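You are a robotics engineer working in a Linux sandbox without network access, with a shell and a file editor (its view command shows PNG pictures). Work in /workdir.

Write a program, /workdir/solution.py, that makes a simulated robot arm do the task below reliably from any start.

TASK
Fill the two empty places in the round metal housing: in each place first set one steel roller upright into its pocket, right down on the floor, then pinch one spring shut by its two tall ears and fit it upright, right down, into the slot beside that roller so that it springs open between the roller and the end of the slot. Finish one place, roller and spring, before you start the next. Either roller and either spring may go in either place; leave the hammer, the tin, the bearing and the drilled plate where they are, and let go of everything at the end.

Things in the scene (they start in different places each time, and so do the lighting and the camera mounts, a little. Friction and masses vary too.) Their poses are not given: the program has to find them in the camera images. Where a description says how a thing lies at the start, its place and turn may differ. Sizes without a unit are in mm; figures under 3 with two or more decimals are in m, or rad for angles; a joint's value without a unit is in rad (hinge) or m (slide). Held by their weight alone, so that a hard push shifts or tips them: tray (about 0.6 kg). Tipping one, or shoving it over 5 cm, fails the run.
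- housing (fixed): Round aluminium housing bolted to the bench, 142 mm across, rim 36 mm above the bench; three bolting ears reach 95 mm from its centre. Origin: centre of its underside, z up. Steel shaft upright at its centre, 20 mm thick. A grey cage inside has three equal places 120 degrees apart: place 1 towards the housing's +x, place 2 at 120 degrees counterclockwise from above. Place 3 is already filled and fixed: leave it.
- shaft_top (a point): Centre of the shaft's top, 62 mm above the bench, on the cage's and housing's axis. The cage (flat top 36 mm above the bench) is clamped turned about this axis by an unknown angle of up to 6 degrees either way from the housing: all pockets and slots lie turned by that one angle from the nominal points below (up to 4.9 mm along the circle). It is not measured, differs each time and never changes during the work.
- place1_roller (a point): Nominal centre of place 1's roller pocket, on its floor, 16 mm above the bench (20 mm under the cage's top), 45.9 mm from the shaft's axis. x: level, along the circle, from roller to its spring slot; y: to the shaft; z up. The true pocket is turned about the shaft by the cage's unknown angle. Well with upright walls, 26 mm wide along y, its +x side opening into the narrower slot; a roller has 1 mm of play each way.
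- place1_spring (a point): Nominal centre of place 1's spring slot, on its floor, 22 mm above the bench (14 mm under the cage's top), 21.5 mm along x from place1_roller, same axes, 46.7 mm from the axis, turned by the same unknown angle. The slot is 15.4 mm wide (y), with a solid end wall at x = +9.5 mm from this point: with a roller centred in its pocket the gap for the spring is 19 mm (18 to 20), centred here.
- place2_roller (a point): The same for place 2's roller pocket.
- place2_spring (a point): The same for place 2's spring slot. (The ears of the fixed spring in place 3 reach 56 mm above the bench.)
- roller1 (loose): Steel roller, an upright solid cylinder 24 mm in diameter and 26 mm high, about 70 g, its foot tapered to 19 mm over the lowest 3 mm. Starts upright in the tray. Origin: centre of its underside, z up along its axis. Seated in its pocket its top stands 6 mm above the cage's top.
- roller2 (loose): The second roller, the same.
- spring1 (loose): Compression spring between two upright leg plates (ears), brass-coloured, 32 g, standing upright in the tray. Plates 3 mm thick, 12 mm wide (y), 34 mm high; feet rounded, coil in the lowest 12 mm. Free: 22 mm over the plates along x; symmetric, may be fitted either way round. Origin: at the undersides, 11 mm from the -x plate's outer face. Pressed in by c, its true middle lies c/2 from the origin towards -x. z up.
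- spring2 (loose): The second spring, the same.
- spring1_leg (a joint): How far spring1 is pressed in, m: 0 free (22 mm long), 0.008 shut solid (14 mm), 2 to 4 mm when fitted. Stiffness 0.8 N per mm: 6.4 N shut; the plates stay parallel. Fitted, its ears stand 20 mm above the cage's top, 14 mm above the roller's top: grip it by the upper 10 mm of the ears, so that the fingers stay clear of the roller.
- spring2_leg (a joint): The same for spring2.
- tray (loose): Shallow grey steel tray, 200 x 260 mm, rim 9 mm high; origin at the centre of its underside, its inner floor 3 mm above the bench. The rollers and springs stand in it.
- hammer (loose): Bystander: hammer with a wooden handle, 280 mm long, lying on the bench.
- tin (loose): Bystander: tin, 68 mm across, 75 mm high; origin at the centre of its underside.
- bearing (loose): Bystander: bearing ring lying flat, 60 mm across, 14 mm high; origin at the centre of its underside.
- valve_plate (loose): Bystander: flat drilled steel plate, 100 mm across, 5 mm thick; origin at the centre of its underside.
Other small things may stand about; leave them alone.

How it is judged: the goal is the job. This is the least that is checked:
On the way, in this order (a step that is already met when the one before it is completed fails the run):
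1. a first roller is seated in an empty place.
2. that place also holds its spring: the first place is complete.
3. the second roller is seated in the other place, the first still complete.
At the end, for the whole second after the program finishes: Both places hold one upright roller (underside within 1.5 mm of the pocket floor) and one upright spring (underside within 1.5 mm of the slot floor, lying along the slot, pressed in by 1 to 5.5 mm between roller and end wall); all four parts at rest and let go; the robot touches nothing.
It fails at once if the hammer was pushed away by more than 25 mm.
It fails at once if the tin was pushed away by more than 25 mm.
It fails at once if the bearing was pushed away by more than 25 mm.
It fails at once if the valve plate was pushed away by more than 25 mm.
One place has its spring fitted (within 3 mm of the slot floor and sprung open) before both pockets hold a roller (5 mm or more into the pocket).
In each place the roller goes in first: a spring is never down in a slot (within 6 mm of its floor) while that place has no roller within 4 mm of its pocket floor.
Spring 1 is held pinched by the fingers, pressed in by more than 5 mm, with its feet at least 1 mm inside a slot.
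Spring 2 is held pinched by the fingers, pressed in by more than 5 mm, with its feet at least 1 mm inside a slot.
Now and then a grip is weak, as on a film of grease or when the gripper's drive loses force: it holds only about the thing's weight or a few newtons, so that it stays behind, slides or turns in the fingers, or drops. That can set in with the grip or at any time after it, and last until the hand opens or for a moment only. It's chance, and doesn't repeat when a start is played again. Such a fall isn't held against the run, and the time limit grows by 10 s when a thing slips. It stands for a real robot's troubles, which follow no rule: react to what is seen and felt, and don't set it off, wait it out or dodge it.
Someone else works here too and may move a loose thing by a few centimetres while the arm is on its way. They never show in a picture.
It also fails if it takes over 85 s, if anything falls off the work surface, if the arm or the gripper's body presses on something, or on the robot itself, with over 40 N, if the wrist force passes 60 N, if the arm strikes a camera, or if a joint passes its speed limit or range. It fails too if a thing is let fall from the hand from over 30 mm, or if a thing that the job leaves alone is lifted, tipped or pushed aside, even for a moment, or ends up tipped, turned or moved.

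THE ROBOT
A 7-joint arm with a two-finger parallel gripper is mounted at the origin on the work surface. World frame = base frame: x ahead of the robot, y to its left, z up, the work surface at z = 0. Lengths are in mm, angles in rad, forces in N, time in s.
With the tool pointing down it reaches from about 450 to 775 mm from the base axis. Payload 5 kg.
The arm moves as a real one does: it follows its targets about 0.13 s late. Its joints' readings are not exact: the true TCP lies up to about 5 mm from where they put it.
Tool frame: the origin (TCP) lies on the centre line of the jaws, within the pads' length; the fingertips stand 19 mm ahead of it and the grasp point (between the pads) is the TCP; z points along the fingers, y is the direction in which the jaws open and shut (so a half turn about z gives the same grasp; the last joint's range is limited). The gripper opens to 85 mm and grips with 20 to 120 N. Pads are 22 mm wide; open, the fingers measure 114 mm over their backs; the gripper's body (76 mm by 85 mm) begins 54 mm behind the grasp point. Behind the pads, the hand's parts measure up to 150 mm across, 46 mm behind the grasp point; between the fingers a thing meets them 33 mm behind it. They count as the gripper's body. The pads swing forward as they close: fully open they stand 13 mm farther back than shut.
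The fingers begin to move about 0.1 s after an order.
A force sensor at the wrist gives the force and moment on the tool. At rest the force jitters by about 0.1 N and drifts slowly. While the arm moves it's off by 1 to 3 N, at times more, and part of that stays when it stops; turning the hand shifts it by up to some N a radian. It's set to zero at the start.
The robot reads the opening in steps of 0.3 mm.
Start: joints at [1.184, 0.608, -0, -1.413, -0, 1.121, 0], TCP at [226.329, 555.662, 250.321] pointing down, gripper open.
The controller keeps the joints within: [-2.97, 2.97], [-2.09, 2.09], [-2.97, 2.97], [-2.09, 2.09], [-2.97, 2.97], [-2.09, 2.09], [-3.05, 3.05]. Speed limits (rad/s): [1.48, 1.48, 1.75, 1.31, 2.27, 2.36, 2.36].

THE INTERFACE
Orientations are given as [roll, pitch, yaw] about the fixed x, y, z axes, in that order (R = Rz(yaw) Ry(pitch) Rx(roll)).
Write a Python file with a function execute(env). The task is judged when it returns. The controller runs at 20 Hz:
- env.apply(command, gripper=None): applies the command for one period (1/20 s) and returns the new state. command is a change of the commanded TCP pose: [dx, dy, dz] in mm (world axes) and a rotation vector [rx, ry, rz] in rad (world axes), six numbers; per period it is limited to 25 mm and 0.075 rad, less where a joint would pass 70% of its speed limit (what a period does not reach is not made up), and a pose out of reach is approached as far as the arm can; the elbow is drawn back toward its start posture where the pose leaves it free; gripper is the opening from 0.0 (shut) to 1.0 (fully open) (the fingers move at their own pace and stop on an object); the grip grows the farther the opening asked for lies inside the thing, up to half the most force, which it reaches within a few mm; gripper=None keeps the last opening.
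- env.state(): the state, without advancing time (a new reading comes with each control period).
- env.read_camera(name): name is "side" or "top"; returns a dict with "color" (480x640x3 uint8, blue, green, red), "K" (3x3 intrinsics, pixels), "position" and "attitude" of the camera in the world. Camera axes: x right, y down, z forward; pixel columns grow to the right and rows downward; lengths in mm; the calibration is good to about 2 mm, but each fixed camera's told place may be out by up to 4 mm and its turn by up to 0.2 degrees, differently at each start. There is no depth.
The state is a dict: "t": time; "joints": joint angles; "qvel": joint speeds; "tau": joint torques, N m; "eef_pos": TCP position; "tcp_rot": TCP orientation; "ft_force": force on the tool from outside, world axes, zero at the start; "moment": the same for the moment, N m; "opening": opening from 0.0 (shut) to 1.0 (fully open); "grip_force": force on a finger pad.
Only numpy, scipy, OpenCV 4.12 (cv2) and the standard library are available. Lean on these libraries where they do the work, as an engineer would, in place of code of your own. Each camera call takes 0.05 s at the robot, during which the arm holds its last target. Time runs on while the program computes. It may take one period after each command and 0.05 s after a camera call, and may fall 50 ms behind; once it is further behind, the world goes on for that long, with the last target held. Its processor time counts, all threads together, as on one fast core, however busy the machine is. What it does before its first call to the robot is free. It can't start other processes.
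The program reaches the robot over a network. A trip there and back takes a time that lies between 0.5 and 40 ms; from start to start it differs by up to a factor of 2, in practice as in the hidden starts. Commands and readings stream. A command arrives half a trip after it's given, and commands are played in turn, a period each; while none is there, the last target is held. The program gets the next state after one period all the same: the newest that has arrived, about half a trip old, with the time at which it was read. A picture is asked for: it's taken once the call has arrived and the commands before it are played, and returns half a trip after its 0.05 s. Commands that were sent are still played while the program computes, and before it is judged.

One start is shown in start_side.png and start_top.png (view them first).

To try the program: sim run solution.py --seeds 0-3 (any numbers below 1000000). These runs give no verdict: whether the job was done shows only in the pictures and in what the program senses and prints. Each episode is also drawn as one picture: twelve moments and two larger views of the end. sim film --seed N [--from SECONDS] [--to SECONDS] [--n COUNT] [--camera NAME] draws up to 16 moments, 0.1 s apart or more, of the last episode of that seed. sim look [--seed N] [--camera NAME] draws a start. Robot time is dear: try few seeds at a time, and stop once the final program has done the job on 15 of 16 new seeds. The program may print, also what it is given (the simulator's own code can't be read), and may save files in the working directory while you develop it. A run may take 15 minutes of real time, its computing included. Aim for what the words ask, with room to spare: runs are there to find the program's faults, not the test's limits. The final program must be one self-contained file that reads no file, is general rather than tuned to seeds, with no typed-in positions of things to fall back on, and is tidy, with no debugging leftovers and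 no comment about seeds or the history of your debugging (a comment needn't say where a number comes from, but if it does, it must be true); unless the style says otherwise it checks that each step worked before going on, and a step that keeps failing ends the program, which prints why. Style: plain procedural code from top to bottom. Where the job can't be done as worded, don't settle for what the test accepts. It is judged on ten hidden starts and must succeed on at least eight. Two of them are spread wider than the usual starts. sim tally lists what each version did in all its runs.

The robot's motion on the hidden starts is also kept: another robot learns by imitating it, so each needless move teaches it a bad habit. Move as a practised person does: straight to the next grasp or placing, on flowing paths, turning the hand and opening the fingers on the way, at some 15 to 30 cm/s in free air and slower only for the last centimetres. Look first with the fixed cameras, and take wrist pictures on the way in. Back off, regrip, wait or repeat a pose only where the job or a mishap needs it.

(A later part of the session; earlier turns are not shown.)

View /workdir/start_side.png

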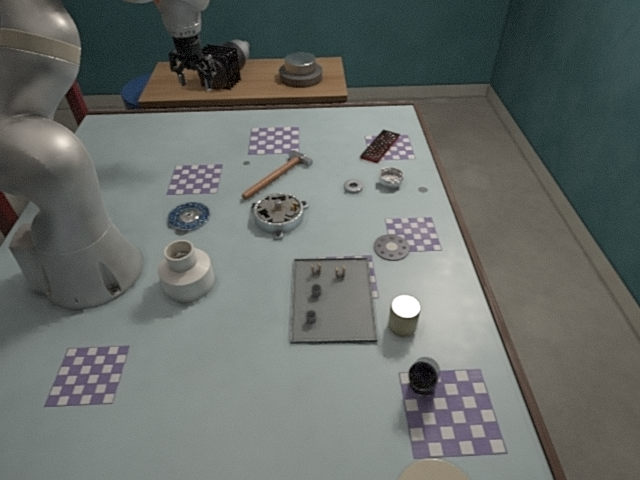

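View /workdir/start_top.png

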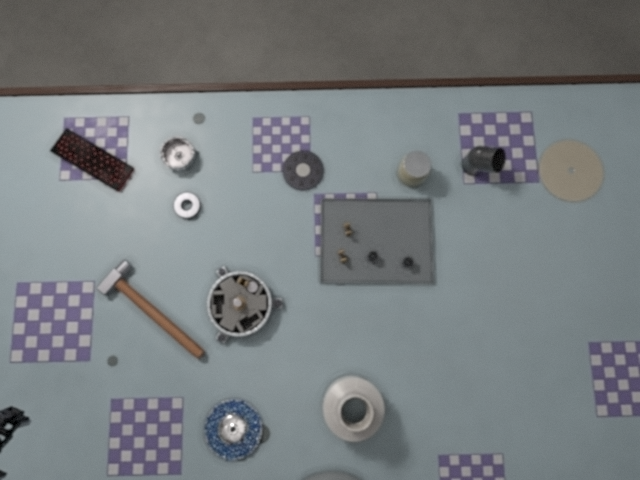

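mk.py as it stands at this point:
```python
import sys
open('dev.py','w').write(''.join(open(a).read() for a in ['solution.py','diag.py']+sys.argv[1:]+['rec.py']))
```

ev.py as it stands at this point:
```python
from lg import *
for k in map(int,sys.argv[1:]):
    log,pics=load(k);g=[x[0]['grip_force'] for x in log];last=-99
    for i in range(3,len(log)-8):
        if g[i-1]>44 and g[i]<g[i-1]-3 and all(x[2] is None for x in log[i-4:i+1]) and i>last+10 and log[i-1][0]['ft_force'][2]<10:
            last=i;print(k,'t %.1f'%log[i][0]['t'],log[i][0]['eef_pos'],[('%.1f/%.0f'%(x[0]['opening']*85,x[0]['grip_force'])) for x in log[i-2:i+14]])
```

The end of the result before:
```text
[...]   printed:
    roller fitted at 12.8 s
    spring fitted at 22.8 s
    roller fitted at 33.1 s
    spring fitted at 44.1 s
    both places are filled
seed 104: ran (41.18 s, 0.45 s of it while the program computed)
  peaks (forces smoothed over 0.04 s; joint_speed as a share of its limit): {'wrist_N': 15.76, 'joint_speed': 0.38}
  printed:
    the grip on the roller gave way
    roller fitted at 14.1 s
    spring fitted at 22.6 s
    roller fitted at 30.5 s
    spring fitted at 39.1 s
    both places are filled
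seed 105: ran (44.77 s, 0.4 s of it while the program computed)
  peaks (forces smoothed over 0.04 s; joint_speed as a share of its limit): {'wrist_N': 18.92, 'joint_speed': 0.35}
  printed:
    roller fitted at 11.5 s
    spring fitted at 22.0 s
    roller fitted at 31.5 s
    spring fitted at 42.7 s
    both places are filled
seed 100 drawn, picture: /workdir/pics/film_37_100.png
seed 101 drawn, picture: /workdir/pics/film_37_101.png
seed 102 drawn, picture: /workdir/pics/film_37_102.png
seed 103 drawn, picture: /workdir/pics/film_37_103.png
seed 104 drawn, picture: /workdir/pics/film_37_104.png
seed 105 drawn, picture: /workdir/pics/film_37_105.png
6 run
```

```bash
cd /workdir; sim film --seed 102 --from 5.6 --to 9.5 --n 12 --camera side; cat > w.py <<'E'
_gw=carry
def carry(arm,*a):
    r=_gw(arm,*a)
    if not r: print('   trouble',arm['state']['t'],arm['state']['eef_pos'],arm['grip'],arm['state']['grip_force'],opening_of(arm))
    return r
E
python3 mk.py w.py; sim run dev.py --seeds 100,101 ; python3 ev.py 21 22
```

```text
picture: /workdir/pics/part_1_102.png
seed 100: ran (41.72 s, 0.47 s of it while the program computed)
  peaks (forces smoothed over 0.04 s; joint_speed as a share of its limit): {'wrist_N': 19.52, 'joint_speed': 0.41}
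  printed:
       11.6 lower floor 0.40 [0. 0.] None grip 53
    roller fitted at 11.8 s
       20.5 lower floor 0.58 [0. 0.] None grip 52
    spring fitted at 20.8 s
       29.8 lower floor 0.35 [0. 0.] None grip 53
    roller fitted at 30.0 s
       39.4 lower floor 0.26 [0. 0.] None grip 52
    spring fitted at 39.7 s
    both places are filled
    log 22 417930
seed 101: ran (41.69 s, 0.46 s of it while the program computed)
  peaks (forces smoothed over 0.04 s; joint_speed as a share of its limit): {'wrist_N': 15.01, 'joint_speed': 0.4}
  printed:
       11.0 lower floor 0.18 [0.22 0.9 ] None grip 53
    roller fitted at 11.3 s
       20.7 lower floor 0.34 [0. 0.] None grip 52
    spring fitted at 21.0 s
       29.7 lower floor 0.36 [0. 0.] None grip 53
    roller fitted at 30.0 s
       39.3 lower floor 0.33 [0. 0.] None grip 52
    spring fitted at 39.6 s
    both places are filled
    log 21 406969
seed 100 drawn, picture: /workdir/pics/film_39_100.png
seed 101 drawn, picture: /workdir/pics/film_39_101.png
2 run
```

```bash
cd /workdir && cat solution.py | sed -n 1,470p
```

```bash
cd /workdir && sed -n 471,900p solution.py; sim tally; ls -lt pics | head -20
```

```text
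"""Fit a roller and then a spring into each of the two empty places of the housing.

The top camera finds the cage and the parts. The side camera sees the hand beside them, once at the tray and
once at the cage, which ties the pictures to the arm's own coordinates. Each part is lowered into its place
by feel and counts as fitted when it has been felt to stand on its floor. Lengths are in mm, forces in N.
"""
import cv2
import numpy as np
from scipy.optimize import least_squares
from scipy.spatial.transform import Rotation

TRAY_FLOOR = 3.0
CAGE_TOP = 36.0
THIRD = 2 * np.pi / 3
WORK_CENTRE = np.array([560.0, 0.0])    # middle of the area that is searched

# channel: the picture it shows best in; seat: its centre in the cage (radial, tangential);
# entry: height of the first thing its foot can meet; depth: how much of its top the pads take;
# spare: how far below the seated height the hand can go; approach, squeeze, release: openings of the hand;
# probes: rounds of offsets (radial, tangential) to try when it lands beside its place.
KINDS = {
    'roller': dict(channel='grey', height=26.0, seat=(45.0, -9.0), floor=16.0, entry=36.0, depth=5.2,
                   spare=1.0, approach=40.0, squeeze=19.0, release=31.0,
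                   probes=[[(4.5, 0), (2.2, 3.9), (-2.2, 3.9), (-4.5, 0), (-2.2, -3.9), (2.2, -3.9)],
                           [(7, 4), (0, 8), (-7, 4), (-7, -4), (0, -8), (7, -4)]]),
    'spring': dict(channel='brass', height=34.0, seat=(45.0, 12.6), floor=22.0, entry=42.0, depth=9.0,
                   spare=4.0, approach=36.0, squeeze=9.5, release=28.0,
                   probes=[[(3.5, 0), (-3.5, 0)], [(0, -3)], [(6.5, 0), (-6.5, 0)], [(3.5, -3), (-3.5, -3)]]),
}

PERIOD = 0.05
CLEAR_HEIGHT = 80.0                 # the fingertips, or a carried part's foot, travel above everything on the way
WRIST_RANGE = 2.8
SENSOR_LEVER = 0.235                # m from the force sensor to a held part's foot
FIRM_GRIP = 40.0                    # a part gripped askew, or by too little of its top, reads less
CAGE_AIM = np.array([0.8, 1.0])     # mean offset of the pockets as felt from the pockets as seen


# ---------------------------------------------------------------- geometry and pictures

CIRCLE = np.array([(np.cos(a), np.sin(a), 0) for a in np.arange(20) * np.pi / 10])


def rot2(angle):
    return np.array([[np.cos(angle), -np.sin(angle)], [np.sin(angle), np.cos(angle)]])


def rot3(angle):
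    turn = np.eye(3)
    turn[:2, :2] = rot2(angle)
    return turn


def direction_of(xy):
    return np.arctan2(xy[1], xy[0])


def cuboid(xs, ys, zs):
    return np.array([(x, y, z) for x in xs for y in ys for z in zs], float)


def make_view(shot):
    """A picture as brightness and as 'how brass-coloured', with its projection matrix."""
    turn = Rotation.from_euler('xyz', shot['attitude']).as_matrix()
    position = np.array(shot['position'], float)
    colour = shot['color'].astype(np.float32)
    grey = cv2.transform(colour, np.full((1, 3), 1 / 3))
    brass = cv2.transform(colour, np.array([[-1, 0.3, 0.7]])) / (grey + 30)
    return dict(matrix=shot['K'] @ np.c_[turn.T, -turn.T @ position], position=position, grey=grey, brass=brass)


def project(view, points):
    uvw = np.asarray(points, float) @ view['matrix'][:, :3].T + view['matrix'][:, 3]
    return uvw[..., :2] / uvw[..., 2:]


def rectify(view, image, centre, z, half, scale, angle=0.0):
    """Resample a picture on a level square at height z: columns along its x, rows along its y."""
    size = round(2 * half / scale) + 1
    plane = np.vstack([np.c_[rot2(angle), centre], (0, 0, z), (0, 0, 1)])
    grid = np.array([[scale, 0, -half], [0, scale, -half], [0, 0, 1]])
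    return cv2.warpPerspective(image, view['matrix'] @ plane @ grid, (size, size),
                               flags=cv2.INTER_LINEAR | cv2.WARP_INVERSE_MAP, borderMode=cv2.BORDER_REPLICATE)


def level_grid(half, scale):
    """Each pixel's place in a rectified picture, from its middle."""
    steps = np.linspace(-half, half, round(2 * half / scale) + 1)
    return np.dstack(np.meshgrid(steps, steps))


def window(view, points, margin):
    """The pixel box (column, row, width, height) around some world points."""
    uv = project(view, points)
    low = np.clip(np.floor(uv.min(0)) - margin, 0, (630, 470)).astype(int)
    high = np.clip(np.ceil(uv.max(0)) + margin, 9, (639, 479)).astype(int)
    return (*low, *(high - low + 1))


def crop(image, box):
    return image[box[1]:box[1] + box[3], box[0]:box[0] + box[2]].ravel()


def render(view, solids, box, blur):
    """Draw convex solids, given as (layer, corners) from back to front; returns pixels x 4 layer shares."""
    fine = 6
    canvas = np.zeros((box[3] * fine, box[2] * fine, 4), np.uint8)
    for layer, corners in solids:
        uv = ((project(view, corners) - box[:2] + 0.5) * fine - 0.5) * 16
        cv2.fillConvexPoly(canvas, cv2.convexHull(uv.round().astype(np.int32)),
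                           [255 * (k == layer) for k in range(4)], shift=4)
    shares = cv2.resize(canvas, box[2:], interpolation=cv2.INTER_AREA).astype(np.float32) / 255
    return cv2.GaussianBlur(shares, (0, 0), blur).reshape(-1, 4)


def fit_model(view, image, model, start, box, blur, weight=1.0, behind=None):
    """Fit the solids model(pose) to a picture, each layer taking whatever brightness suits it.

    The background is a smooth ramp, or the picture `behind` under such a ramp. Returns the pose and a quality:
    the share of what the background leaves unexplained that the model explains.
    """
    data = crop(image, box) * weight
    u, v = np.meshgrid(np.linspace(-1, 1, box[2]), np.linspace(-1, 1, box[3]))
    ramp = np.c_[np.ones(u.size), u.ravel(), v.ravel()]
    ground = ramp if behind is None else ramp * crop(behind, box)[:, None]

    def regress(columns):
        columns = columns * np.reshape(weight, (-1, 1))
        gains = np.linalg.solve(columns.T @ columns + 1e-4 * np.eye(columns.shape[1]), columns.T @ data)
        return columns @ gains - data

    def compare(pose):
        layers = render(view, model(pose), box, blur)
        return regress(np.c_[layers, ground * (1 - layers.sum(1, keepdims=True))])

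    def slopes(pose):
        return np.array([compare(pose + d) - compare(pose - d) for d in 0.5 * np.eye(len(pose))]).T

    start = np.array(start, float)
    result = least_squares(lambda d: compare(start + 3 * d), 0 * start, lambda d: 3 * slopes(start + 3 * d),
                           max_nfev=7, ftol=2e-3)
    return start + 3 * result.x, 1 - (result.fun ** 2).sum() / (regress(ground) ** 2).sum()


def peaks(score, places, count, apart):
    """The places of the highest points of a score map that lie at least `apart` from each other."""
    found = []
    for _ in range(count):
        found.append(places[np.unravel_index(np.argmax(score), score.shape)])
        score = np.where(np.linalg.norm(places - found[-1], axis=2) < apart, -np.inf, score)
    return found


def best_match(image, patterns, method):
    """The best of several (angle, pattern) in a square picture: offset from its middle in pixels, and angle."""
    matches = [(*cv2.minMaxLoc(cv2.matchTemplate(image, pattern, method))[1::2], angle, len(pattern))
               for angle, pattern in patterns]
    _, spot, angle, size = max(matches)
    return np.array(spot) + (size - len(image)) / 2, angle


# ---------------------------------------------------------------- the cage

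POCKET = cuboid((32, 58), (-22, 1.5), (CAGE_TOP,))
SLOT = cuboid((37.3, 52.7), (0, 22), (CAGE_TOP,))
CORNER_GAP = np.array([(36.6, 30, CAGE_TOP), (56.5, 30, CAGE_TOP), (45.4, 45.2, CAGE_TOP)])


def cage_holes(angle):
    """The dark openings in the cage's top, around its centre: the two empty places and six corner gaps."""
    places = [(0, hole @ rot3(angle + k * THIRD).T) for k in (0, 1) for hole in (POCKET, SLOT)]
    gaps = [(1, CORNER_GAP * (1, side, 1) @ rot3(angle + k * THIRD).T) for k in (0, 1, 2) for side in (-1, 1)]
    return places + gaps


def cage_pattern(angle, scale):
    half = round(72 / scale)
    pattern = np.zeros((2 * half + 1, 2 * half + 1), np.float32)
    cv2.circle(pattern, (half, half), round(68 / scale), 0.6, round(5 / scale))
    for _, hole in cage_holes(angle):
        outline = cv2.convexHull(((hole[:, :2] / scale + half) * 16).round().astype(np.int32))
        cv2.fillConvexPoly(pattern, outline, -1, shift=4)
    return cv2.GaussianBlur(pattern, (0, 0), 0.8)


def refine_cage(view, centre, angle):
    """Fit the openings to the flat top, leaving out what the shaft and the filled place hide."""
    box = window(view, CIRCLE * 62 + (*centre, CAGE_TOP), 1)
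    shaft = np.r_[CIRCLE * 18 + (0, 0, CAGE_TOP), CIRCLE * 14 + (0, 0, 64)]
    filled = cuboid((31, 59), (-24, 25), (CAGE_TOP, 52)) @ rot3(angle + 2 * THIRD).T
    solids = [(0, CIRCLE * 61 + (0, 0, CAGE_TOP)), (1, shaft), (1, filled)]
    flat = render(view, [(layer, solid + (*centre, 0)) for layer, solid in solids], box, 0.5)[:, 0]
    pose, quality = fit_model(view, view['grey'],
                              lambda p: [(layer, hole + (p[0], p[1], 0)) for layer, hole in cage_holes(p[2] / 45)],
                              (*centre, 45 * angle), box, 0.8, weight=flat)
    if quality < 0.35:
        raise RuntimeError('the housing was not found')
    return pose[:2], pose[2] / 45


def find_cage(top, side):
    """The cage's centre as each camera has it, and the direction of place 1."""
    patterns = [(a, cage_pattern(a, 3.0)) for a in np.radians(np.arange(0, 360, 5))]
    offset, angle = best_match(rectify(top, top['grey'], WORK_CENTRE, CAGE_TOP, 450, 3.0), patterns,
                               cv2.TM_CCOEFF_NORMED)
    centre, angle = refine_cage(top, WORK_CENTRE + offset * 3.0, angle)
    offset, _ = best_match(rectify(side, side['grey'], centre, CAGE_TOP, 92, 2.0),
                           [(angle, cage_pattern(angle, 2.0))], cv2.TM_CCOEFF_NORMED)
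    return centre, refine_cage(side, centre + offset * 2.0, angle)[0], angle


def seat_of(scene, name, angle):
    return scene['cage'] + rot2(angle) @ KINDS[name]['seat']


# ---------------------------------------------------------------- the tray and the parts

# The parts as convex solids on their undersides, each with its layer.
SHAPES = {
    'roller': [(0, np.r_[CIRCLE * 9.5, CIRCLE * 12 + (0, 0, 3), CIRCLE * 12 + (0, 0, 26)]),
               (1, CIRCLE * 12 + (0, 0, 26))],
    'spring': [(1, cuboid((-8, 8), (-4, 4), (2, 11)))]
              + [(layer, cuboid((8 * side, 11 * side), (-6, 6), span))
                 for side in (-1, 1) for layer, span in ((2, (0, 12)), (0, (12, 34)), (3, (33, 34)))],
}


def find_tray(top):
    """Centre and turn of the tray, whose rim shows as a thin dark rectangle."""
    scale, patterns = 4.0, []
    level = np.log(rectify(top, cv2.GaussianBlur(top['grey'], (0, 0), 0.7), WORK_CENTRE, 6, 600, scale) + 10)
    lines = np.minimum(cv2.morphologyEx(level, cv2.MORPH_BLACKHAT, np.ones((5, 5))), 0.1)
    for angle in np.radians(np.arange(0, 180, 2)):
        pattern = np.zeros((91, 91), np.float32)
        for inset, value in ((0, 2), (14, -1), (-14, -1)):
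            corners = np.array([(-1, -1), (1, -1), (1, 1), (-1, 1)]) * (96 - inset, 126 - inset) @ rot2(angle).T
            cv2.polylines(pattern, [((corners / scale + 45) * 16).round().astype(np.int32)], True, value, shift=4)
        pattern = cv2.GaussianBlur(pattern, (0, 0), 0.8)
        patterns.append((angle, pattern / np.abs(pattern).sum()))
    offset, angle = best_match(lines, patterns, cv2.TM_CCORR)
    return WORK_CENTRE + offset * scale, angle


def part_solids(view, name, z, pose):
    """A part standing at height z. pose: x, y, ten times its yaw and, for a roller, where its shadow ends."""
    turn = rot3(pose[2] / 10)
    solids = [(layer, solid @ turn.T + (pose[0], pose[1], z)) for layer, solid in SHAPES[name]]
    if name == 'roller':
        body = solids[0][1]
        return [(2, body + np.outer(body[:, 2] - z, (pose[3] / 26, pose[4] / 26, -1)))] + solids
    return sorted(solids, key=lambda item: -np.linalg.norm(item[1].mean(0) - view['position']))


def fit_part(view, name, z, starts, empty=None):
    """Fit a part from each starting pose and return the best (pose, quality); `empty` is the view without it."""
    x, y = np.mean(starts, axis=0)[:2]
    half, tall, blur, free = (25, 17, 0.9, [0, 1, 3, 4]) if name == 'roller' else (18, 34, 1.2, [0, 1, 2])
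    box = window(view, cuboid((x - half, x + half), (y - half, y + half), (z, z + tall)), 1)
    channel = KINDS[name]['channel']

    def fit_from(start):
        pose = np.array(start, float)

        def model(values):
            pose[free] = values
            return part_solids(view, name, z, pose)

        pose[free], quality = fit_model(view, view[channel], model, pose[free], box, blur,
                                        behind=empty[channel] if empty else None)
        return pose, quality

    return max(map(fit_from, starts), key=lambda fit: fit[1])


def first_guesses(name, xy):
    if name == 'roller':
        return [(*(xy - 2 * way), 0, *(20 * way)) for way in CIRCLE[::4, :2]]
    return [(*xy, 10 * yaw, 0, 0) for yaw in np.radians([0, 60, 120])]


def measure_part(top, side, name, z, starts, stereo, empty=(None, None)):
    """Fit a part in the top picture, then in the side picture, which has it about `stereo` further on."""
    pose, quality = fit_part(top, name, z, starts, empty[0])
    side_pose, side_quality = fit_part(side, name, z, [pose + (*stereo, 0, 0, 0)], empty[1])
    return dict(name=name, z=z, pose=pose, side_pose=side_pose, view=side, quality=quality, side_quality=side_quality)


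def find_parts(top, side, tray, stereo):
    """The two rollers (dark) and the two springs (brass) that stand in the tray."""
    centre, angle = tray
    grid = level_grid(130, 2.0)
    places = centre + grid @ rot2(angle).T
    inside = np.all(np.abs(grid) < (85, 115), axis=2)
    brass = cv2.GaussianBlur(rectify(top, top['brass'], centre, 22, 130, 2.0, angle), (0, 0), 3.5)
    springs = peaks(np.where(inside, brass, -np.inf), places, 2, 28)
    for xy in springs:
        inside &= np.linalg.norm(places - xy, axis=2) > 26
    grey = cv2.GaussianBlur(np.log(rectify(top, top['grey'], centre, 22, 130, 2.0, angle) + 10), (0, 0), 3)
    rollers = peaks(np.where(inside, -grey, -np.inf), places, 2, 34)
    parts = [measure_part(top, side, name, TRAY_FLOOR, first_guesses(name, xy), stereo)
             for name, spots in (('roller', rollers), ('spring', springs)) for xy in spots]
    for part in parts:
        if part['quality'] < 0.45:
            raise RuntimeError(f"a {part['name']} was not found in the tray")
    return parts


def track_part(view, part, parts):
    """Look for a part near where the side camera last saw it: 'there', 'moved' (its pose is updated) or 'gone'."""
    channel, last = KINDS[part['name']]['channel'], part['side_pose'][:2]
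    heading = direction_of(last - view['position'][:2])
    before, now = (cv2.GaussianBlur(rectify(v, v[channel], last, part['z'] + 15, half, 1.5, heading), (0, 0), 1)
                   for v, half in ((part['view'], 27), (view, 102)))
    score = cv2.matchTemplate(now, before[6:-6], cv2.TM_CCOEFF_NORMED)[6:-6]
    shifts = level_grid(75, 1.5) @ rot2(heading).T
    for other in parts:
        if other is not part:
            score[np.linalg.norm(last + shifts - other['side_pose'][:2], axis=2) < 15] = -1
    distance = np.linalg.norm(shifts, axis=2)
    best = np.unravel_index(np.argmax(score + 0.2 * (distance < 3) - 0.001 * distance), score.shape)
    change = np.r_[shifts[best], 0, 0, 0]
    if part['name'] == 'roller':
        if distance[best] < 5 or score[best] < 0.75:    # in the arm's shadow a roller may hardly show
            return 'there'
    else:
        if distance[best] < 2.5 and score[best] > 0.88:
            return 'there'
        starts = [part['side_pose'] + change + (0, 0, turn, 0, 0) for turn in (0, -7, 7)]
        pose, quality = fit_part(view, 'spring', part['z'], starts)
        if score[best] < 0.55 or quality < 0.6:
            return 'there' if part.get('found_again') else 'gone'    # just seen by both cameras, it is only hidden
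        change = pose - part['side_pose']
        change[2] = (change[2] + 5 * np.pi) % (10 * np.pi) - 5 * np.pi
        if np.linalg.norm(change) < 3.5:
            return 'there'
    part.update(pose=part['pose'] + change, side_pose=part['side_pose'] + change, view=view)
    return 'moved'


def without_parts(view, parts, key):
    """A view with the parts painted out; `key` names their poses as this camera has them."""
    mask = np.zeros(view['grey'].shape, np.uint8)
    for part in parts:
        for _, solid in part_solids(view, part['name'], part['z'], part[key]):
            cv2.fillConvexPoly(mask, cv2.convexHull(project(view, solid).round().astype(np.int32)), 1)
    keep = 1 - cv2.dilate(mask, np.ones((7, 7))).astype(np.float32)
    painted = dict(view)
    for channel in ('grey', 'brass'):
        fill = cv2.GaussianBlur(view[channel] * keep, (0, 0), 5) / (cv2.GaussianBlur(keep, (0, 0), 5) + 1e-9)
        painted[channel] = np.where(keep, view[channel], fill)
    return painted


def support_height(scene, xy):
    centre, angle = scene['tray']
    if np.linalg.norm(xy - scene['cage']) < 71:
        return CAGE_TOP
    return TRAY_FLOOR if np.all(np.abs(rot2(-angle) @ (xy - centre)) < (100, 130)) else 0.0


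def find_again(scene, top, side, name, arm_bearing):
    """The standing parts of one kind, best seen first, from what has changed since the first pictures."""
    at_first = [part for part in scene['first_parts'] if part['name'] == name]
    empty = (without_parts(scene['top'], at_first, 'pose'), without_parts(scene['side'], at_first, 'side_pose'))
    if name == 'spring':
        change = top['brass'] - empty[0]['brass']
    else:
        change = np.log(empty[0]['grey'] + 10) - np.log(top['grey'] + 10)
    change = rectify(top, change, WORK_CENTRE, 20, 520, 2.0)
    blobs = cv2.GaussianBlur(change, (0, 0), 3.5) - cv2.GaussianBlur(change, (0, 0), 10)
    places = WORK_CENTRE + level_grid(520, 2.0)
    reach = np.linalg.norm(places, axis=2)
    free = (reach > 420) & (reach < 780) & (np.arctan2(places[..., 1], places[..., 0]) < arm_bearing - 0.33)
    taken = scene['fitted'] + [part['pose'][:2] for part in scene['parts'] if part['name'] != name]
    for xy in taken:
        free &= np.linalg.norm(places - xy, axis=2) > 14
    found = []
    for xy in peaks(np.where(free, blobs, -np.inf), places, 4, 28):
        z, stereo = support_height(scene, xy), blend(scene, 'stereo', xy)
        starts = first_guesses(name, xy + (top['position'][:2] - xy) * z / top['position'][2])
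        part = measure_part(top, side, name, z, starts, stereo, empty)
        apart = np.linalg.norm(part['side_pose'][:2] - part['pose'][:2] - stereo)
        part['quality'] = (part['quality'] + part['side_quality']) / 2 - 0.03 * max(apart - 5, 0)
        found.append(dict(part, found_again=True))
    parts = []
    for part in sorted(found, key=lambda p: -p['quality']):
        if part['quality'] > 0.4 and all(np.linalg.norm(part['pose'][:2] - xy) > 14 for xy in taken):
            parts.append(part)
            taken.append(part['pose'][:2])
    return parts


# ---------------------------------------------------------------- the hand in the side picture

def tip_reach(opening):
    """How far the fingertips stand ahead of the TCP: they swing on 57.5 mm links."""
    return np.sqrt(57.5 ** 2 - (opening / 2 - 5.7) ** 2) - 38.2


def hand_solids(tcp, yaw, opening):
    """The outline of the hand, pointing down: two finger linkages, the body and the wrist."""
    def link(a, b, radius, half_width):
        ring = CIRCLE[::2, :2] * radius
        return np.array([(x, y, z) for y, z in np.r_[ring + a, ring + b] for x in (-half_width, half_width)])

    pad, tip = opening / 2, tip_reach(opening)
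    pivot, drive = np.array([13.2, -83]), np.array([30.6, -89])
    knuckle = np.array([pad + 7.5, tip - 44.5])
    heel = knuckle + (18, -6.5)
    knee = drive + rot2(0.7 - np.arcsin((pad - 5.7) / 57.5)) @ (31.5, -3.8)
    finger = [(2, link(drive, knee, 5, 6)),
              (1, cuboid((-7.8, 7.8), (pad, pad + 6.4), (tip - 37.5, tip))),
              (0, cuboid((-6.1, 6.1), (pad + 6.4, pad + 11.5), (knuckle[1], tip - 9.5))),
              (0, link(pivot, knuckle, 4.9, 11.8)),
              (0, link(knuckle, heel, 4.4, 6.2)),
              (0, link(heel, knee, 4.4, 11.1))]
    body = np.r_[CIRCLE * 35.2 - (0, 0, 155), CIRCLE * 35.2 - (0, 0, 91.6), cuboid((-3.1, 3.1), (-23, 23), (-49.5,))]
    wrist = np.r_[CIRCLE * 45.3 - (0, 0, 167), CIRCLE * 45.3 - (0, 0, 240)]
    solids = [(layer, solid * (1, side, 1)) for layer, solid in finger for side in (-1, 1)] + [(0, body), (3, wrist)]
    turn = rot3(yaw) @ np.diag([1, -1, -1])
    return [(layer, solid @ turn.T + tcp) for layer, solid in solids]


def find_hand(view, empty, tcp, yaw, opening, guess):
    """How far from `tcp` the side camera sees the hand, on the level; `empty` is its picture without the arm."""
    corners = np.vstack([solid for _, solid in hand_solids(tcp + (*guess, 0), yaw, opening)])
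    box = window(view, corners[corners[:, 2] < tcp[2] + 95], 4)
    return fit_model(view, view['grey'], lambda p: hand_solids(tcp + (*p, 0), yaw, opening), guess, box, 0.6,
                     behind=empty['grey'])


# ---------------------------------------------------------------- moving the arm

def step(arm, target, opening=None):
    """Command the pose (x, y, z, yaw) for one period."""
    change = target - arm['target']
    arm['target'] = np.array(target, float)
    arm['state'] = arm['env'].apply([*change[:3], 0, 0, change[3]], gripper=None if opening is None else opening / 85)
    return arm['state']


def at_height(arm, z):
    return np.r_[arm['target'][:2], z, arm['target'][3]]


def hold(arm, periods):
    for _ in range(periods):
        step(arm, arm['target'])


def look(arm, camera):
    return make_view(arm['env'].read_camera(camera))


def stroke(distance, speed, ramp):
    """A stroke with smooth ends: its duration, and its share done as a function of time."""
    cruise = max(abs(distance) / speed, ramp)

    def run_up(t):
        rising = np.clip(t, 0, ramp)
        return rising / 2 - ramp / (2 * np.pi) * np.sin(np.pi * rising / ramp) + max(t - ramp, 0)

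    return cruise + ramp, lambda t: (run_up(t) - run_up(t - cruise)) / cruise


def path(start, goal, height, speed=280):
    """Poses of one flowing move: up to `height`, round the base, and down, the three strokes overlapping."""
    polar = [np.array([np.hypot(p[0], p[1]), direction_of(p), p[3]]) for p in (start, goal)]
    out, around, turn = change = polar[1] - polar[0]
    # Reaching out and turning the hand count as longer ways, which keeps the elbow and wrist within their speeds.
```

```text
    length = max(np.hypot(out, around * max(polar[0][0], polar[1][0])), abs(out) * speed / 170,
                 max(abs(turn), abs(turn - around)) * speed / 1.25)
    ramp = 0.5 if length > 40 else 0.25
    over_time, over = stroke(length, speed, ramp)
    up_time, up = stroke(height - start[2], 220, 0.3) if start[2] < height + 50 else (over_time, over)
    down_time, down = stroke(height - goal[2], 200, 0.3)
    over_start = 0.4 * up_time if height - start[2] > 15 else 0.0
    down_start = over_start + over_time - min(ramp, 0.42)
    for t in np.arange(PERIOD, down_start + down_time + PERIOD, PERIOD):
        radius, bearing, yaw = polar[0] + change * over(t - over_start)
        z = start[2] + (height - start[2]) * up(t) - (height - goal[2]) * down(t - down_start)
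        yield np.array([radius * np.cos(bearing), radius * np.sin(bearing), z, yaw])


def travel(arm, goal, height, opening=None):
    for pose in path(arm['target'], np.array(goal, float), height):
        step(arm, pose, opening)


def move(arm, goal, speed=170):
    """A short straight move."""
    start = arm['target']
    change = np.array(goal, float) - start
    length = np.linalg.norm(change[:3])
    duration, share = stroke(length, speed, 0.25 if length > 20 else 0.12)
    for t in np.arange(PERIOD, duration + PERIOD, PERIOD):
        step(arm, start + change * share(t))


def descend(arm, z, speed):
    """Go down slowly to z; False, with the pressure taken off, if something is in the way."""
    recent = [arm['state']['ft_force'][2]]
    while arm['target'][2] > z:
        state = step(arm, at_height(arm, max(arm['target'][2] - speed * PERIOD, z)))
        if state['ft_force'][2] - np.median(recent[-6:]) > 6:
            step(arm, at_height(arm, state['eef_pos'][2] + 0.8))
            return False
        recent.append(state['ft_force'][2])
    return True


def nearest_yaw(yaw, near, spots):
    """The equivalent of a grasp's yaw that lies nearest to `near` and keeps the wrist in range at all spots."""
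    options = yaw + np.pi * np.arange(-6, 7)
    strain = np.max([np.abs(options - direction_of(xy)) for xy in spots], axis=0)
    return options[np.argmin(np.abs(options - near) + 100 * (strain > WRIST_RANGE))]


def opening_of(arm):
    return 85 * arm['state']['opening']


def close_on(arm, kind):
    """Close the fingers; True if they then hold a part of this kind firmly."""
    for opening in np.linspace(opening_of(arm), kind['squeeze'], 6)[1:]:
        step(arm, arm['target'], opening)
    hold(arm, 4)
    arm['grip'] = arm['state']['grip_force']
    return arm['grip'] > FIRM_GRIP and opening_of(arm) < kind['squeeze'] + 2.3


def let_go(arm, opening):
    for value in np.linspace(opening_of(arm), opening, 5)[1:]:
        step(arm, arm['target'], value)
    for _ in range(20):
        if opening_of(arm) > opening - 3:
            return
        hold(arm, 1)
    raise RuntimeError('the fingers did not open')


def grip_again(arm, kind, z):
    """Let go of a part that stands on something and grip it anew with the TCP at height z."""
    let_go(arm, kind['release'])
    if arm['target'][2] < z:
        move(arm, at_height(arm, z), 60)
    descend(arm, z, 12)
    return close_on(arm, kind)


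def hand_empty(arm, kind):
    return arm['state']['grip_force'] < 1 and opening_of(arm) < kind['squeeze'] + 1.5


def grip_weakened(arm):
    """True when the drive has lost force, or the part has slid out towards the fingertips."""
    return arm['state']['grip_force'] < arm['grip'] - 6


# ---------------------------------------------------------------- tying the pictures to the arm

def blend(scene, key, xy):
    """An offset that was measured at the tray and at the cage, for a point at or between them."""
    at_tray, at_cage = scene[key]
    way = scene['cage'] - scene['tray'][0]
    return at_tray + (at_cage - at_tray) * np.clip((xy - scene['tray'][0]) @ way / (way @ way) * 1.4 - 0.2, 0, 1)


def to_arm(scene, xy):
    """Where the arm must go for a point in the top camera's coordinates."""
    return xy + blend(scene, 'stereo', xy) - blend(scene, 'hand', xy)


def grasp_point(scene, part):
    """Where the arm must go for a part, both cameras having a say."""
    xy = part['pose'][:2]
    return to_arm(scene, xy) + 0.4 * (part['side_pose'][:2] - xy - blend(scene, 'stereo', xy))


def sag(xy):
    """How far the hand hangs below the height its joints report, as measured by touching down at several reaches."""
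    return 2.6 + 0.0065 * (np.hypot(xy[0], xy[1]) - 600)


def tcp_height(xy, tips, opening):
    """The TCP height, as the arm reads it, that puts the fingertips at a true height."""
    return tips + tip_reach(opening) + sag(xy)


def foot_offset(xy, kind):
    """The TCP's height, as the arm reads it, above the foot of a part in the hand."""
    return tcp_height(xy, kind['height'] - kind['depth'], kind['squeeze'])


def sight_hand(arm, scene, guess):
    """The side camera's offset from the arm's coordinates, from a picture of the hand at rest."""
    hold(arm, 1)
    view = look(arm, 'side')
    tcp = arm['env'].state()['eef_pos']
    opening = opening_of(arm) + arm['state']['grip_force'] / 18     # the linkage gives under load
    offset, quality = find_hand(view, scene['side'], tcp - (0, 0, sag(tcp)), arm['target'][3], opening, guess)
    if quality > 0.55 and np.linalg.norm(offset - guess) < 14:
        return offset
    print('the hand was not seen clearly; going on by feel')
    return guess


def broadside_yaw(scene, xy):
    """The yaw at which the side camera looks between the fingers, where the hand shows best."""
    return direction_of(xy - scene['side']['position'][:2])


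# ---------------------------------------------------------------- picking

def clearance(scene, part, yaw):
    """Room between the open fingers and whatever stands near the part."""
    obstacles = [(other['pose'][:2], 12.5) for other in scene['parts'] if other is not part]
    obstacles.append((scene['cage'], 72 if part['z'] <= TRAY_FLOOR else 10))
    fingers = (11, KINDS[part['name']]['approach'] / 2 + 14)
    return min(np.linalg.norm(np.maximum(np.abs(rot2(-yaw) @ (xy - part['pose'][:2])) - fingers, 0)) - radius
               for xy, radius in obstacles)


def plan_grasp(arm, scene, part, seat):
    """The cost of taking a part (lack of room, turning of the hand, length of the carry) and the best yaw for it."""
    xy, now = part['pose'][:2], arm['target'][3]
    if part['name'] == 'spring':
        yaws = [nearest_yaw(part['pose'][2] / 10 + np.pi / 2, now, [xy])]
    else:
        yaws = [nearest_yaw(yaw, now, [xy, seat]) for yaw in np.radians(np.arange(0, 180, 6))]

    def cost(yaw):
        value = max(10 - clearance(scene, part, yaw), 0) + abs(yaw - now) + np.linalg.norm(xy - seat) / 100
        return value if 'tray' in scene['sighted'] else value + 8 * np.sin(yaw - broadside_yaw(scene, xy)) ** 2

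    return min((cost(yaw), yaw) for yaw in yaws)


def pick(arm, scene, part, seat):
    """Take a standing part by its top; False if it was not there to be taken."""
    name, kind = part['name'], KINDS[part['name']]
    top = part['z'] + kind['height']
    cruise = tcp_height(part['pose'], max(CLEAR_HEIGHT, top + 30), kind['approach'])

    def above():
        tips = top + (1 if 'tray' in scene['sighted'] else 14)
        return np.r_[grasp_point(scene, part), tcp_height(part['pose'], tips, kind['approach']),
                     plan_grasp(arm, scene, part, seat)[1]]

    # One last look on the way in shows whether someone has moved the part.
    goal, seen = above(), None
    for pose in path(arm['target'], goal, cruise):
        state = step(arm, pose, kind['approach'] if pose[2] > cruise - 25 else None)
        if seen is None and pose[2] > cruise - 45 and np.linalg.norm(state['eef_pos'][:2] - goal[:2]) < 35:
            view = look(arm, 'side')
            seen = track_part(view, part, scene['parts'])
            if seen != 'there':
                break
    if seen == 'gone':
        print(f'the {name} is no longer where it was')
        return False
    if seen == 'moved':
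        print(f'the {name} has moved; following it')
        for other in scene['parts']:
            if other is not part:
                track_part(view, other, scene['parts'])
        travel(arm, above(), max(arm['target'][2], goal[2] + 20), kind['approach'])

    if 'tray' not in scene['sighted']:
        scene['hand'] = [sight_hand(arm, scene, scene['hand'][0])] * 2
        scene['sighted'].add('tray')
        move(arm, np.r_[above()[:3], arm['target'][3]], 80)
    if not descend(arm, part['z'] + foot_offset(part['pose'], kind), 14):
        print(f'a finger came down on something at the {name}')
        return False
    if close_on(arm, kind):
        return True
    print(f'no firm grip on the {name}')
    return not hand_empty(arm, kind) and grip_again(arm, kind, arm['target'][2])


# ---------------------------------------------------------------- placing

def carry(arm, goal, height, trouble):
    """Travel with a part in the hand; stops and returns False as soon as trouble() is true."""
    for pose in path(arm['target'], np.array(goal, float), height, speed=220):
        step(arm, pose)
        if trouble():
            return False
    return True


def regrip(arm, scene, part, angle):
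    """Set a part that has slipped down on the nearest safe spot and grip it afresh; False if it is lost."""
    kind = KINDS[part['name']]
    spoke = scene['cage'] + rot2(angle + THIRD / 2) @ (44, 0)
    xy, z = min((grasp_point(scene, part), part['z']), (to_arm(scene, spoke), CAGE_TOP),
                key=lambda spot: np.linalg.norm(spot[0] - arm['target'][:2]))
    offset = foot_offset(xy, kind)
    goal = np.r_[xy, offset + z + kind['depth'] + 1, arm['target'][3]]
    far = np.linalg.norm(xy - arm['target'][:2]) > 8
    if not carry(arm, goal, offset + CLEAR_HEIGHT if far else max(arm['target'][2], goal[2]),
                 lambda: hand_empty(arm, kind)):
        return False
    descend(arm, offset + z - 12, 10)
    return grip_again(arm, kind, offset + z)


def lower(arm, kind, offset):
    """Lower the held part, giving way sideways to whatever guides it.

    Returns how it ended ('floor', 'stuck' or 'loose'), the foot's height, and for 'stuck' the direction
    from the hand's axis in which the foot is propped up.
    """
    forces, moments, feet, prop = [], [], [], np.zeros(2)
    while True:
        state, target = arm['state'], arm['target'].copy()
        foot = state['eef_pos'][2] - offset
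        feet.append(foot)

        # The sensor's zero is what it read of late, once the arm had slowed and while nothing touched.
        if len(forces) < 3 or state['eef_pos'][2] - target[2] > 3:
            forces, moments = forces[-2:] + [state['ft_force']], moments[-2:] + [state['moment']]
        force = state['ft_force'] - np.median(forces[-8:], axis=0)
        moment = state['moment'] - np.median(moments[-8:], axis=0)
        side = np.array([-moment[1], moment[0]]) / SENSOR_LEVER     # far less noisy than the force reading
        if force[2] < 1.2 and np.linalg.norm(side) < 0.25:
            forces.append(state['ft_force'])
            moments.append(state['moment'])
        touching = force[2] > 2.5
        prop += (side - force[:2]) * max(force[2], 0) ** 2

        if hand_empty(arm, kind) or opening_of(arm) > kind['squeeze'] + 7 or foot < kind['floor'] - kind['spare']:
            return 'loose', foot, None
        if touching and foot < kind['floor'] + 1.3:
            step(arm, at_height(arm, state['eef_pos'][2] + 0.3))
            step(arm, at_height(arm, state['eef_pos'][2] - 0.05))
            return 'floor', foot, None
        if len(feet) > 10 and feet[-10] - foot < 0.2:
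            return 'stuck', foot, prop / (np.linalg.norm(prop) + 1e-9)

        if np.linalg.norm(side) > 0.4:
            target[:2] += side * min(0.12, 0.3 / np.linalg.norm(side))
        height = target[2] - offset
        inside = height < CAGE_TOP - 3.5
        far_from_contact = height > (kind['floor'] + 2.2 if inside else kind['entry'] + 1.5)
        if touching:
            target[2] = state['eef_pos'][2] + (0.3 if force[2] > 12 else -0.18)
        elif far_from_contact and not grip_weakened(arm):
            target[2] -= 14 * PERIOD
        else:
            target[2] -= (7 if inside else 10) * PERIOD
        step(arm, target)


def insert(arm, scene, name, angle):
    """Bring the held part down on its floor, feeling about for the opening if it lands beside it.

    False if the grip fails before the part is in its place.
    """
    kind = KINDS[name]
    offset = foot_offset(arm['target'], kind)
    aim = centre = arm['target'][:2].copy()
    untried = [(rank, rot2(angle) @ probe) for rank, probes in enumerate(kind['probes']) for probe in probes]
    for _ in range(14):
        result, foot, prop = lower(arm, kind, offset)
        if result == 'floor':
            if name == 'roller':    # where the pocket guided it to improves the aim for what follows
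                scene['hand'][1] = scene['hand'][1] - 0.6 * (arm['target'][:2] - aim)
            return True
        if result == 'loose' and foot > CAGE_TOP - 2:
            return False
        if result == 'loose' or foot < kind['floor'] + kind['depth'] + 0.5:
            print(f'the {name} slipped on the way down; gripping it again in its place')
            if not hand_empty(arm, kind):
                descend(arm, offset + kind['floor'], 7)
            if not grip_again(arm, kind, offset + kind['floor'] + 0.6):
                return False
            continue
        if not untried:
            break
        print(f'the {name} has landed beside its place; feeling for it')
        if name == 'spring' and foot > kind['entry'] - 2:    # it stands on the roller
            spot = centre = arm['target'][:2] + rot2(angle) @ (0, 3)
        else:
            away = arm['target'][:2] - 4 * prop
            costs = [(rank, np.linalg.norm(centre + shift - away)) for rank, shift in untried]
            spot = centre + untried.pop(costs.index(min(costs)))[1]
        move(arm, at_height(arm, offset + max(foot, CAGE_TOP) + 1.5), 60)
        move(arm, np.r_[spot, arm['target'][2:]], 60)
    raise RuntimeError(f'the {name} does not go into its place')


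def place(arm, scene, part, angle):
    """Carry the held part to its place, seat it and let go; False if it was lost."""
    name, kind = part['name'], KINDS[part['name']]
    seat = seat_of(scene, name, angle)
    offset = foot_offset(seat, kind)
    for _ in range(3):
        yaw = arm['target'][3]
        if name == 'spring':
            yaw = nearest_yaw(angle, yaw, [seat])
        elif 'cage' not in scene['sighted']:
            broadside = nearest_yaw(broadside_yaw(scene, seat), yaw, [seat])
            yaw = np.clip(yaw, broadside - 0.4, broadside + 0.4)
        goal = (*to_arm(scene, seat), offset + kind['entry'] + 4, yaw)
        if carry(arm, goal, offset + CLEAR_HEIGHT, lambda: grip_weakened(arm)):
            if 'cage' not in scene['sighted']:
                scene['hand'][1] = sight_hand(arm, scene, scene['hand'][0]) - CAGE_AIM
                scene['sighted'].add('cage')
                move(arm, (*to_arm(scene, seat), goal[2] - (0 if grip_weakened(arm) else 2), yaw))
            if insert(arm, scene, name, angle):
                let_go(arm, kind['release'])
                return True
        print(f'the grip on the {name} gave way')
        hold(arm, 4)
        if hand_empty(arm, kind) or not regrip(arm, scene, part, angle):
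            return False
    raise RuntimeError(f'the {name} keeps slipping in the fingers')


def press_home(arm, scene, part, angle):
    """Feel for a part that may have dropped into its place; True once it is there and right down."""
    name, kind = part['name'], KINDS[part['name']]
    seat = seat_of(scene, name, angle)
    grip = foot_offset(seat, kind) + kind['floor'] + 0.6
    travel(arm, (*to_arm(scene, seat), grip + kind['depth'] + 3, nearest_yaw(angle, arm['target'][3], [seat])),
           tcp_height(seat, CLEAR_HEIGHT, 0), kind['release'] + 4)
    if not descend(arm, grip, 10):
        return False
    done = close_on(arm, kind) and insert(arm, scene, name, angle)
    if not done and not hand_empty(arm, kind):
        print(f'the {name} is askew in its place; taking it out again')
        if regrip(arm, scene, part, angle) and place(arm, scene, part, angle):
            return True
    let_go(arm, kind['release'])
    return done


# ---------------------------------------------------------------- the job

def survey(arm):
    """Everything the two cameras show while the arm is still out of the way."""
    top, side = look(arm, 'top'), look(arm, 'side')
    cage, side_cage, angle = find_cage(top, side)
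    tray = find_tray(top)
    parts = find_parts(top, side, tray, side_cage - cage)
    at_tray = np.mean([part['side_pose'][:2] - part['pose'][:2] for part in parts], axis=0)
    # Places are in the top camera's coordinates. stereo is side camera minus top camera, and hand is side
    # camera minus arm, each at the tray and at the cage; sighted says where the hand has been measured so far.
    return dict(top=top, side=side, cage=cage, angle=angle, tray=tray, parts=parts, fitted=[],
                first_parts=[dict(part) for part in parts], stereo=[at_tray, side_cage - cage],
                hand=[at_tray / 2] * 2, sighted=set())


def search(arm, scene, name):
    """Swing the arm out of both cameras' way and find the standing parts of one kind again."""
    bearing = max(direction_of(xy) for xy in (arm['target'], scene['cage'], scene['tray'][0])) + 0.52
    height = tcp_height(arm['target'], CLEAR_HEIGHT + 40, 0)
    yaw = np.clip(arm['target'][3], bearing - WRIST_RANGE, bearing + WRIST_RANGE)
    travel(arm, (560 * np.cos(bearing), 560 * np.sin(bearing), height, yaw), height)
    top, side = look(arm, 'top'), look(arm, 'side')
    scene['tray'] = find_tray(top)
    return find_again(scene, top, side, name, bearing)


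def recover(arm, scene, part, angle, was_held):
    """After a failed grasp or a drop, bring the list of loose parts up to date; True if the part is fitted after all."""
    name, hand = part['name'], arm['state']['eef_pos'][:2]
    seat, xy = seat_of(scene, name, angle), grasp_point(scene, part)
    let_go(arm, KINDS[name]['release'])
    if was_held and np.linalg.norm(hand - xy) < 15:
        # It stayed behind: draw back just far enough for the side camera to see it.
        height = tcp_height(xy, part['z'] + CLEAR_HEIGHT, 0)
        back = rot2(broadside_yaw(scene, xy)) @ (25, 0)
        travel(arm, (*(xy + back), height, arm['target'][3]), height, KINDS[name]['approach'])
        return False

    # A part that has dropped into its place hardly shows there, so that is tested by feel.
    found, fitted = search(arm, scene, name), False
    gaps = [np.linalg.norm(p['pose'][:2] - seat) for p in found]
    if np.linalg.norm(hand - to_arm(scene, seat)) < 30 and not any(6 < gap < 60 for gap in gaps):
        fitted = press_home(arm, scene, part, angle)
        found = [p for p, gap in zip(found, gaps) if gap > 6] if fitted else search(arm, scene, name)
    left = 2 - len(scene['fitted']) // 2 - fitted
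    scene['parts'] = [p for p in scene['parts'] if p['name'] != name] + found[:left]
    return fitted


def fit_one(arm, scene, name, angle):
    """Fit one roller or spring into the place at `angle`, starting again after a mishap."""
    seat, misses = seat_of(scene, name, angle), 0
    for _ in range(5):
        parts = [part for part in scene['parts'] if part['name'] == name]
        if not parts:
            raise RuntimeError(f'no standing {name} is to be seen; it has fallen over or rolled away')
        part = min(parts, key=lambda p: plan_grasp(arm, scene, p, seat))
        held = pick(arm, scene, part, seat)
        misses += not held
        if misses == 3:
versions 1-1: 10 runs
version 2, ex.py: 1 runs, on seeds 2; peak wrist force 51 N, highest fall 0 mm, largest shift of a thing to be left alone 0 mm
version 3, dev.py: 2 runs, on seeds 0-1; peak wrist force 32 N, highest fall 0 mm, largest shift of a thing to be left alone 0 mm
version 4, dev.py: 4 runs, on seeds 3-6; peak wrist force 26 N, highest fall 0 mm, largest shift of a thing to be left alone 0 mm
version 5, dev.py: 7 runs, on seeds 6-12; peak wrist force 42 N, highest fall 0 mm, largest shift of a thing to be left alone 0 mm
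version 6, dev.py: 2 runs, on seeds 13-14; peak wrist force 17 N, highest fall 62 mm, largest shift of a thing to be left alone 0 mm
version 7, dev.py: 1 runs, on seeds 15; peak wrist force 43 N, highest fall 4 mm, largest shift of a thing to be left alone 0 mm
version 8, dev.py: 1 runs, on seeds 16; peak wrist force 19 N, highest fall 2 mm, largest shift of a thing to be left alone 0 mm
version 9, dev.py: 1 runs, on seeds 15; peak wrist force 15 N, highest fall 6 mm, largest shift of a thing to be left alone 0 mm
version 10, dev.py: 1 runs, on seeds 17; peak wrist force 31 N, highest fall 21 mm, largest shift of a thing to be left alone 0 mm
version 11, dev.py: 1 runs, on seeds 17; peak wrist force 24 N, highest fall 4 mm, largest shift of a thing to be left alone 0 mm
version 12, solution.py as it stands: 6 runs, on seeds 100-105; peak wrist force 26 N, highest fall 0 mm, largest shift of a thing to be left alone 0 mm
version 13, dev.py: 2 runs, on seeds 100-101; peak wrist force 20 N, highest fall 0 mm, largest shift of a thing to be left alone 0 mm
total 53268
-rw-r--r-- 1 agent agent 1759451 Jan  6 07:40 film_39_101.png
-rw-r--r-- 1 agent agent 1918806 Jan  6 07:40 film_39_100.png
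-rw-r--r-- 1 agent agent  806157 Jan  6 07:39 part_1_102.png
-rw-r--r-- 1 agent agent 1855616 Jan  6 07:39 film_37_105.png
-rw-r--r-- 1 agent agent 1834566 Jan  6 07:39 film_37_104.png
-rw-r--r-- 1 agent agent 1885269 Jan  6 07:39 film_37_103.png
-rw-r--r-- 1 agent agent 1841032 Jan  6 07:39 film_37_102.png
-rw-r--r-- 1 agent agent 1764806 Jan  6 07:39 film_37_101.png
-rw-r--r-- 1 agent agent 1876672 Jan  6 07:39 film_37_100.png
-rw-r--r-- 1 agent agent 1881275 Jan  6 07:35 film_31_17.png
-rw-r--r-- 1 agent agent 1879655 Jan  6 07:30 film_30_17.png
-rw-r--r-- 1 agent agent 1837125 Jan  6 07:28 film_29_15.png
-rw-r--r-- 1 agent agent 1757990 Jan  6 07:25 film_28_16.png
-rw-r--r-- 1 agent agent 1725796 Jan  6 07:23 film_27_15.png
-rw-r--r-- 1 agent agent 1899836 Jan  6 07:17 film_26_14.png
-rw-r--r-- 1 agent agent 1904751 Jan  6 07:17 film_26_13.png
-rw-r--r-- 1 agent agent 1756600 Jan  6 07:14 film_24_12.png
-rw-r--r-- 1 agent agent 1815357 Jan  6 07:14 film_24_11.png
-rw-r--r-- 1 agent agent 1820322 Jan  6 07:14 film_24_10.png
```

View /workdir/pics/film_37_102.png

View /workdir/pics/part_1_102.png

```bash
cd /workdir && sed -n 898,960p solution.py; wc -l solution.py; awk 'length>120{print FILENAME": "FNR}' solution.py
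```

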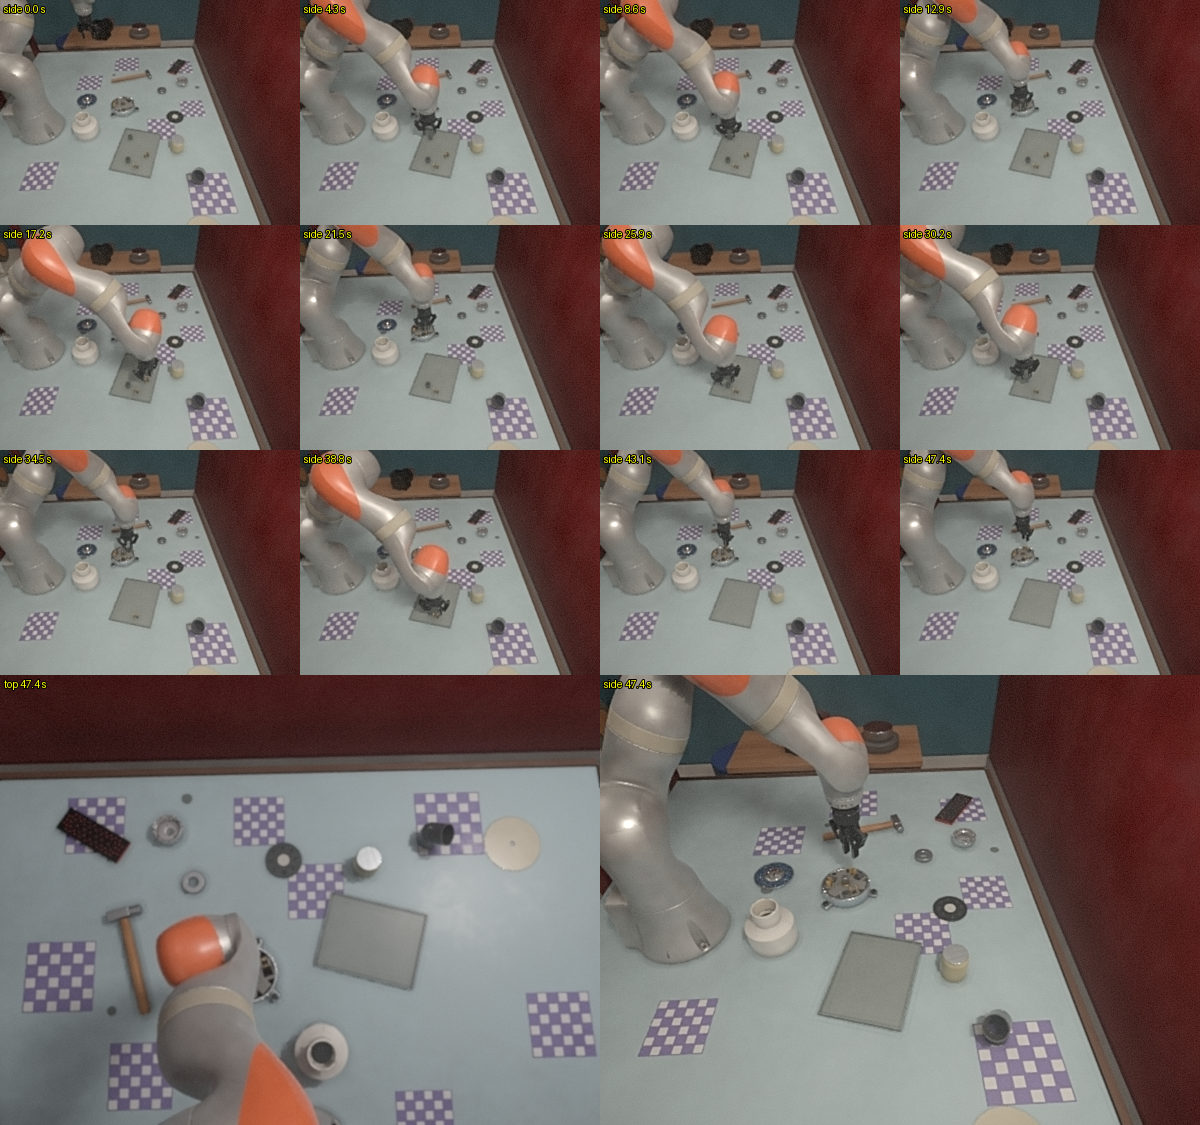

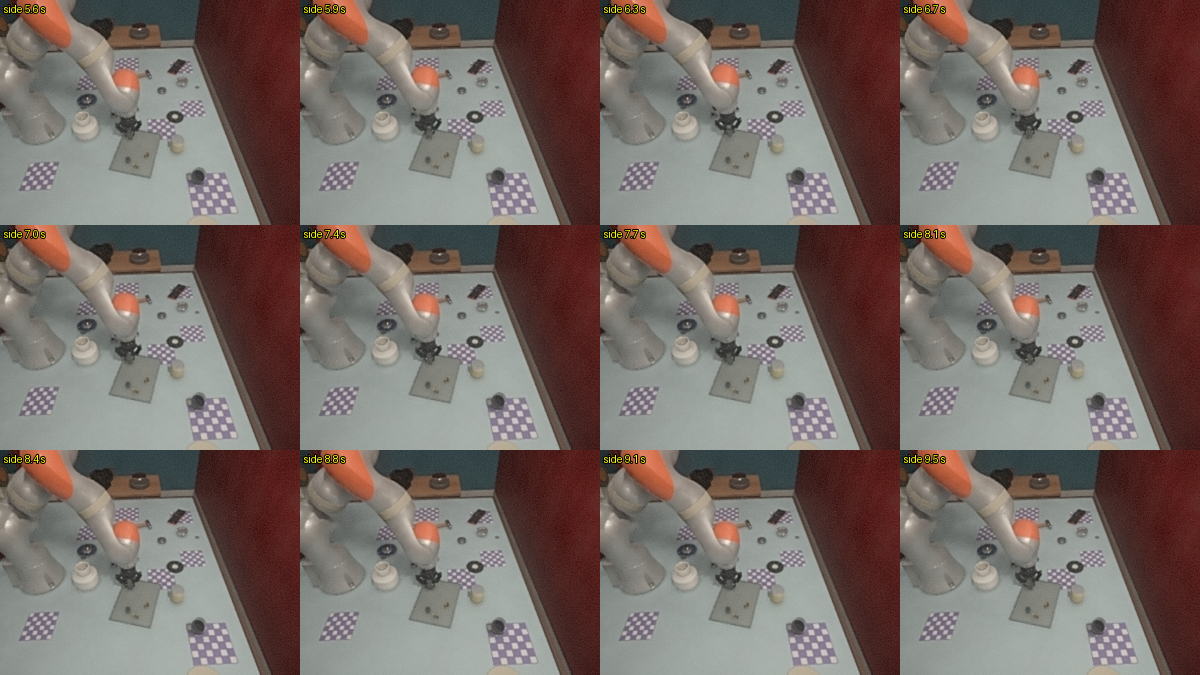

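```text
        held = pick(arm, scene, part, seat)
        misses += not held
        if misses == 3:
            raise RuntimeError(f'the {name} cannot be gripped; it may have fallen over')
        if held and place(arm, scene, part, angle) or recover(arm, scene, part, angle, held):
            scene['parts'] = [p for p in scene['parts'] if p is not part]
            scene['fitted'].append(seat)
            print(f"{name} fitted at {arm['state']['t']:.1f} s")
            return
    raise RuntimeError(f'no {name} could be fitted in five tries')


def execute(env):
    state = env.state()
    arm = dict(env=env, state=state, target=np.r_[state['eef_pos'], state['tcp_rot'][2]], grip=0.0)
    try:
        scene = survey(arm)
        for angle in (scene['angle'], scene['angle'] + THIRD):
            for name in ('roller', 'spring'):
                fit_one(arm, scene, name, angle)
    except RuntimeError as problem:
        print('stopped:', problem)
        return
    move(arm, at_height(arm, arm['target'][2] + 60))
    hold(arm, 2)
    print('both places are filled')
923 solution.py
solution.py: 868
```

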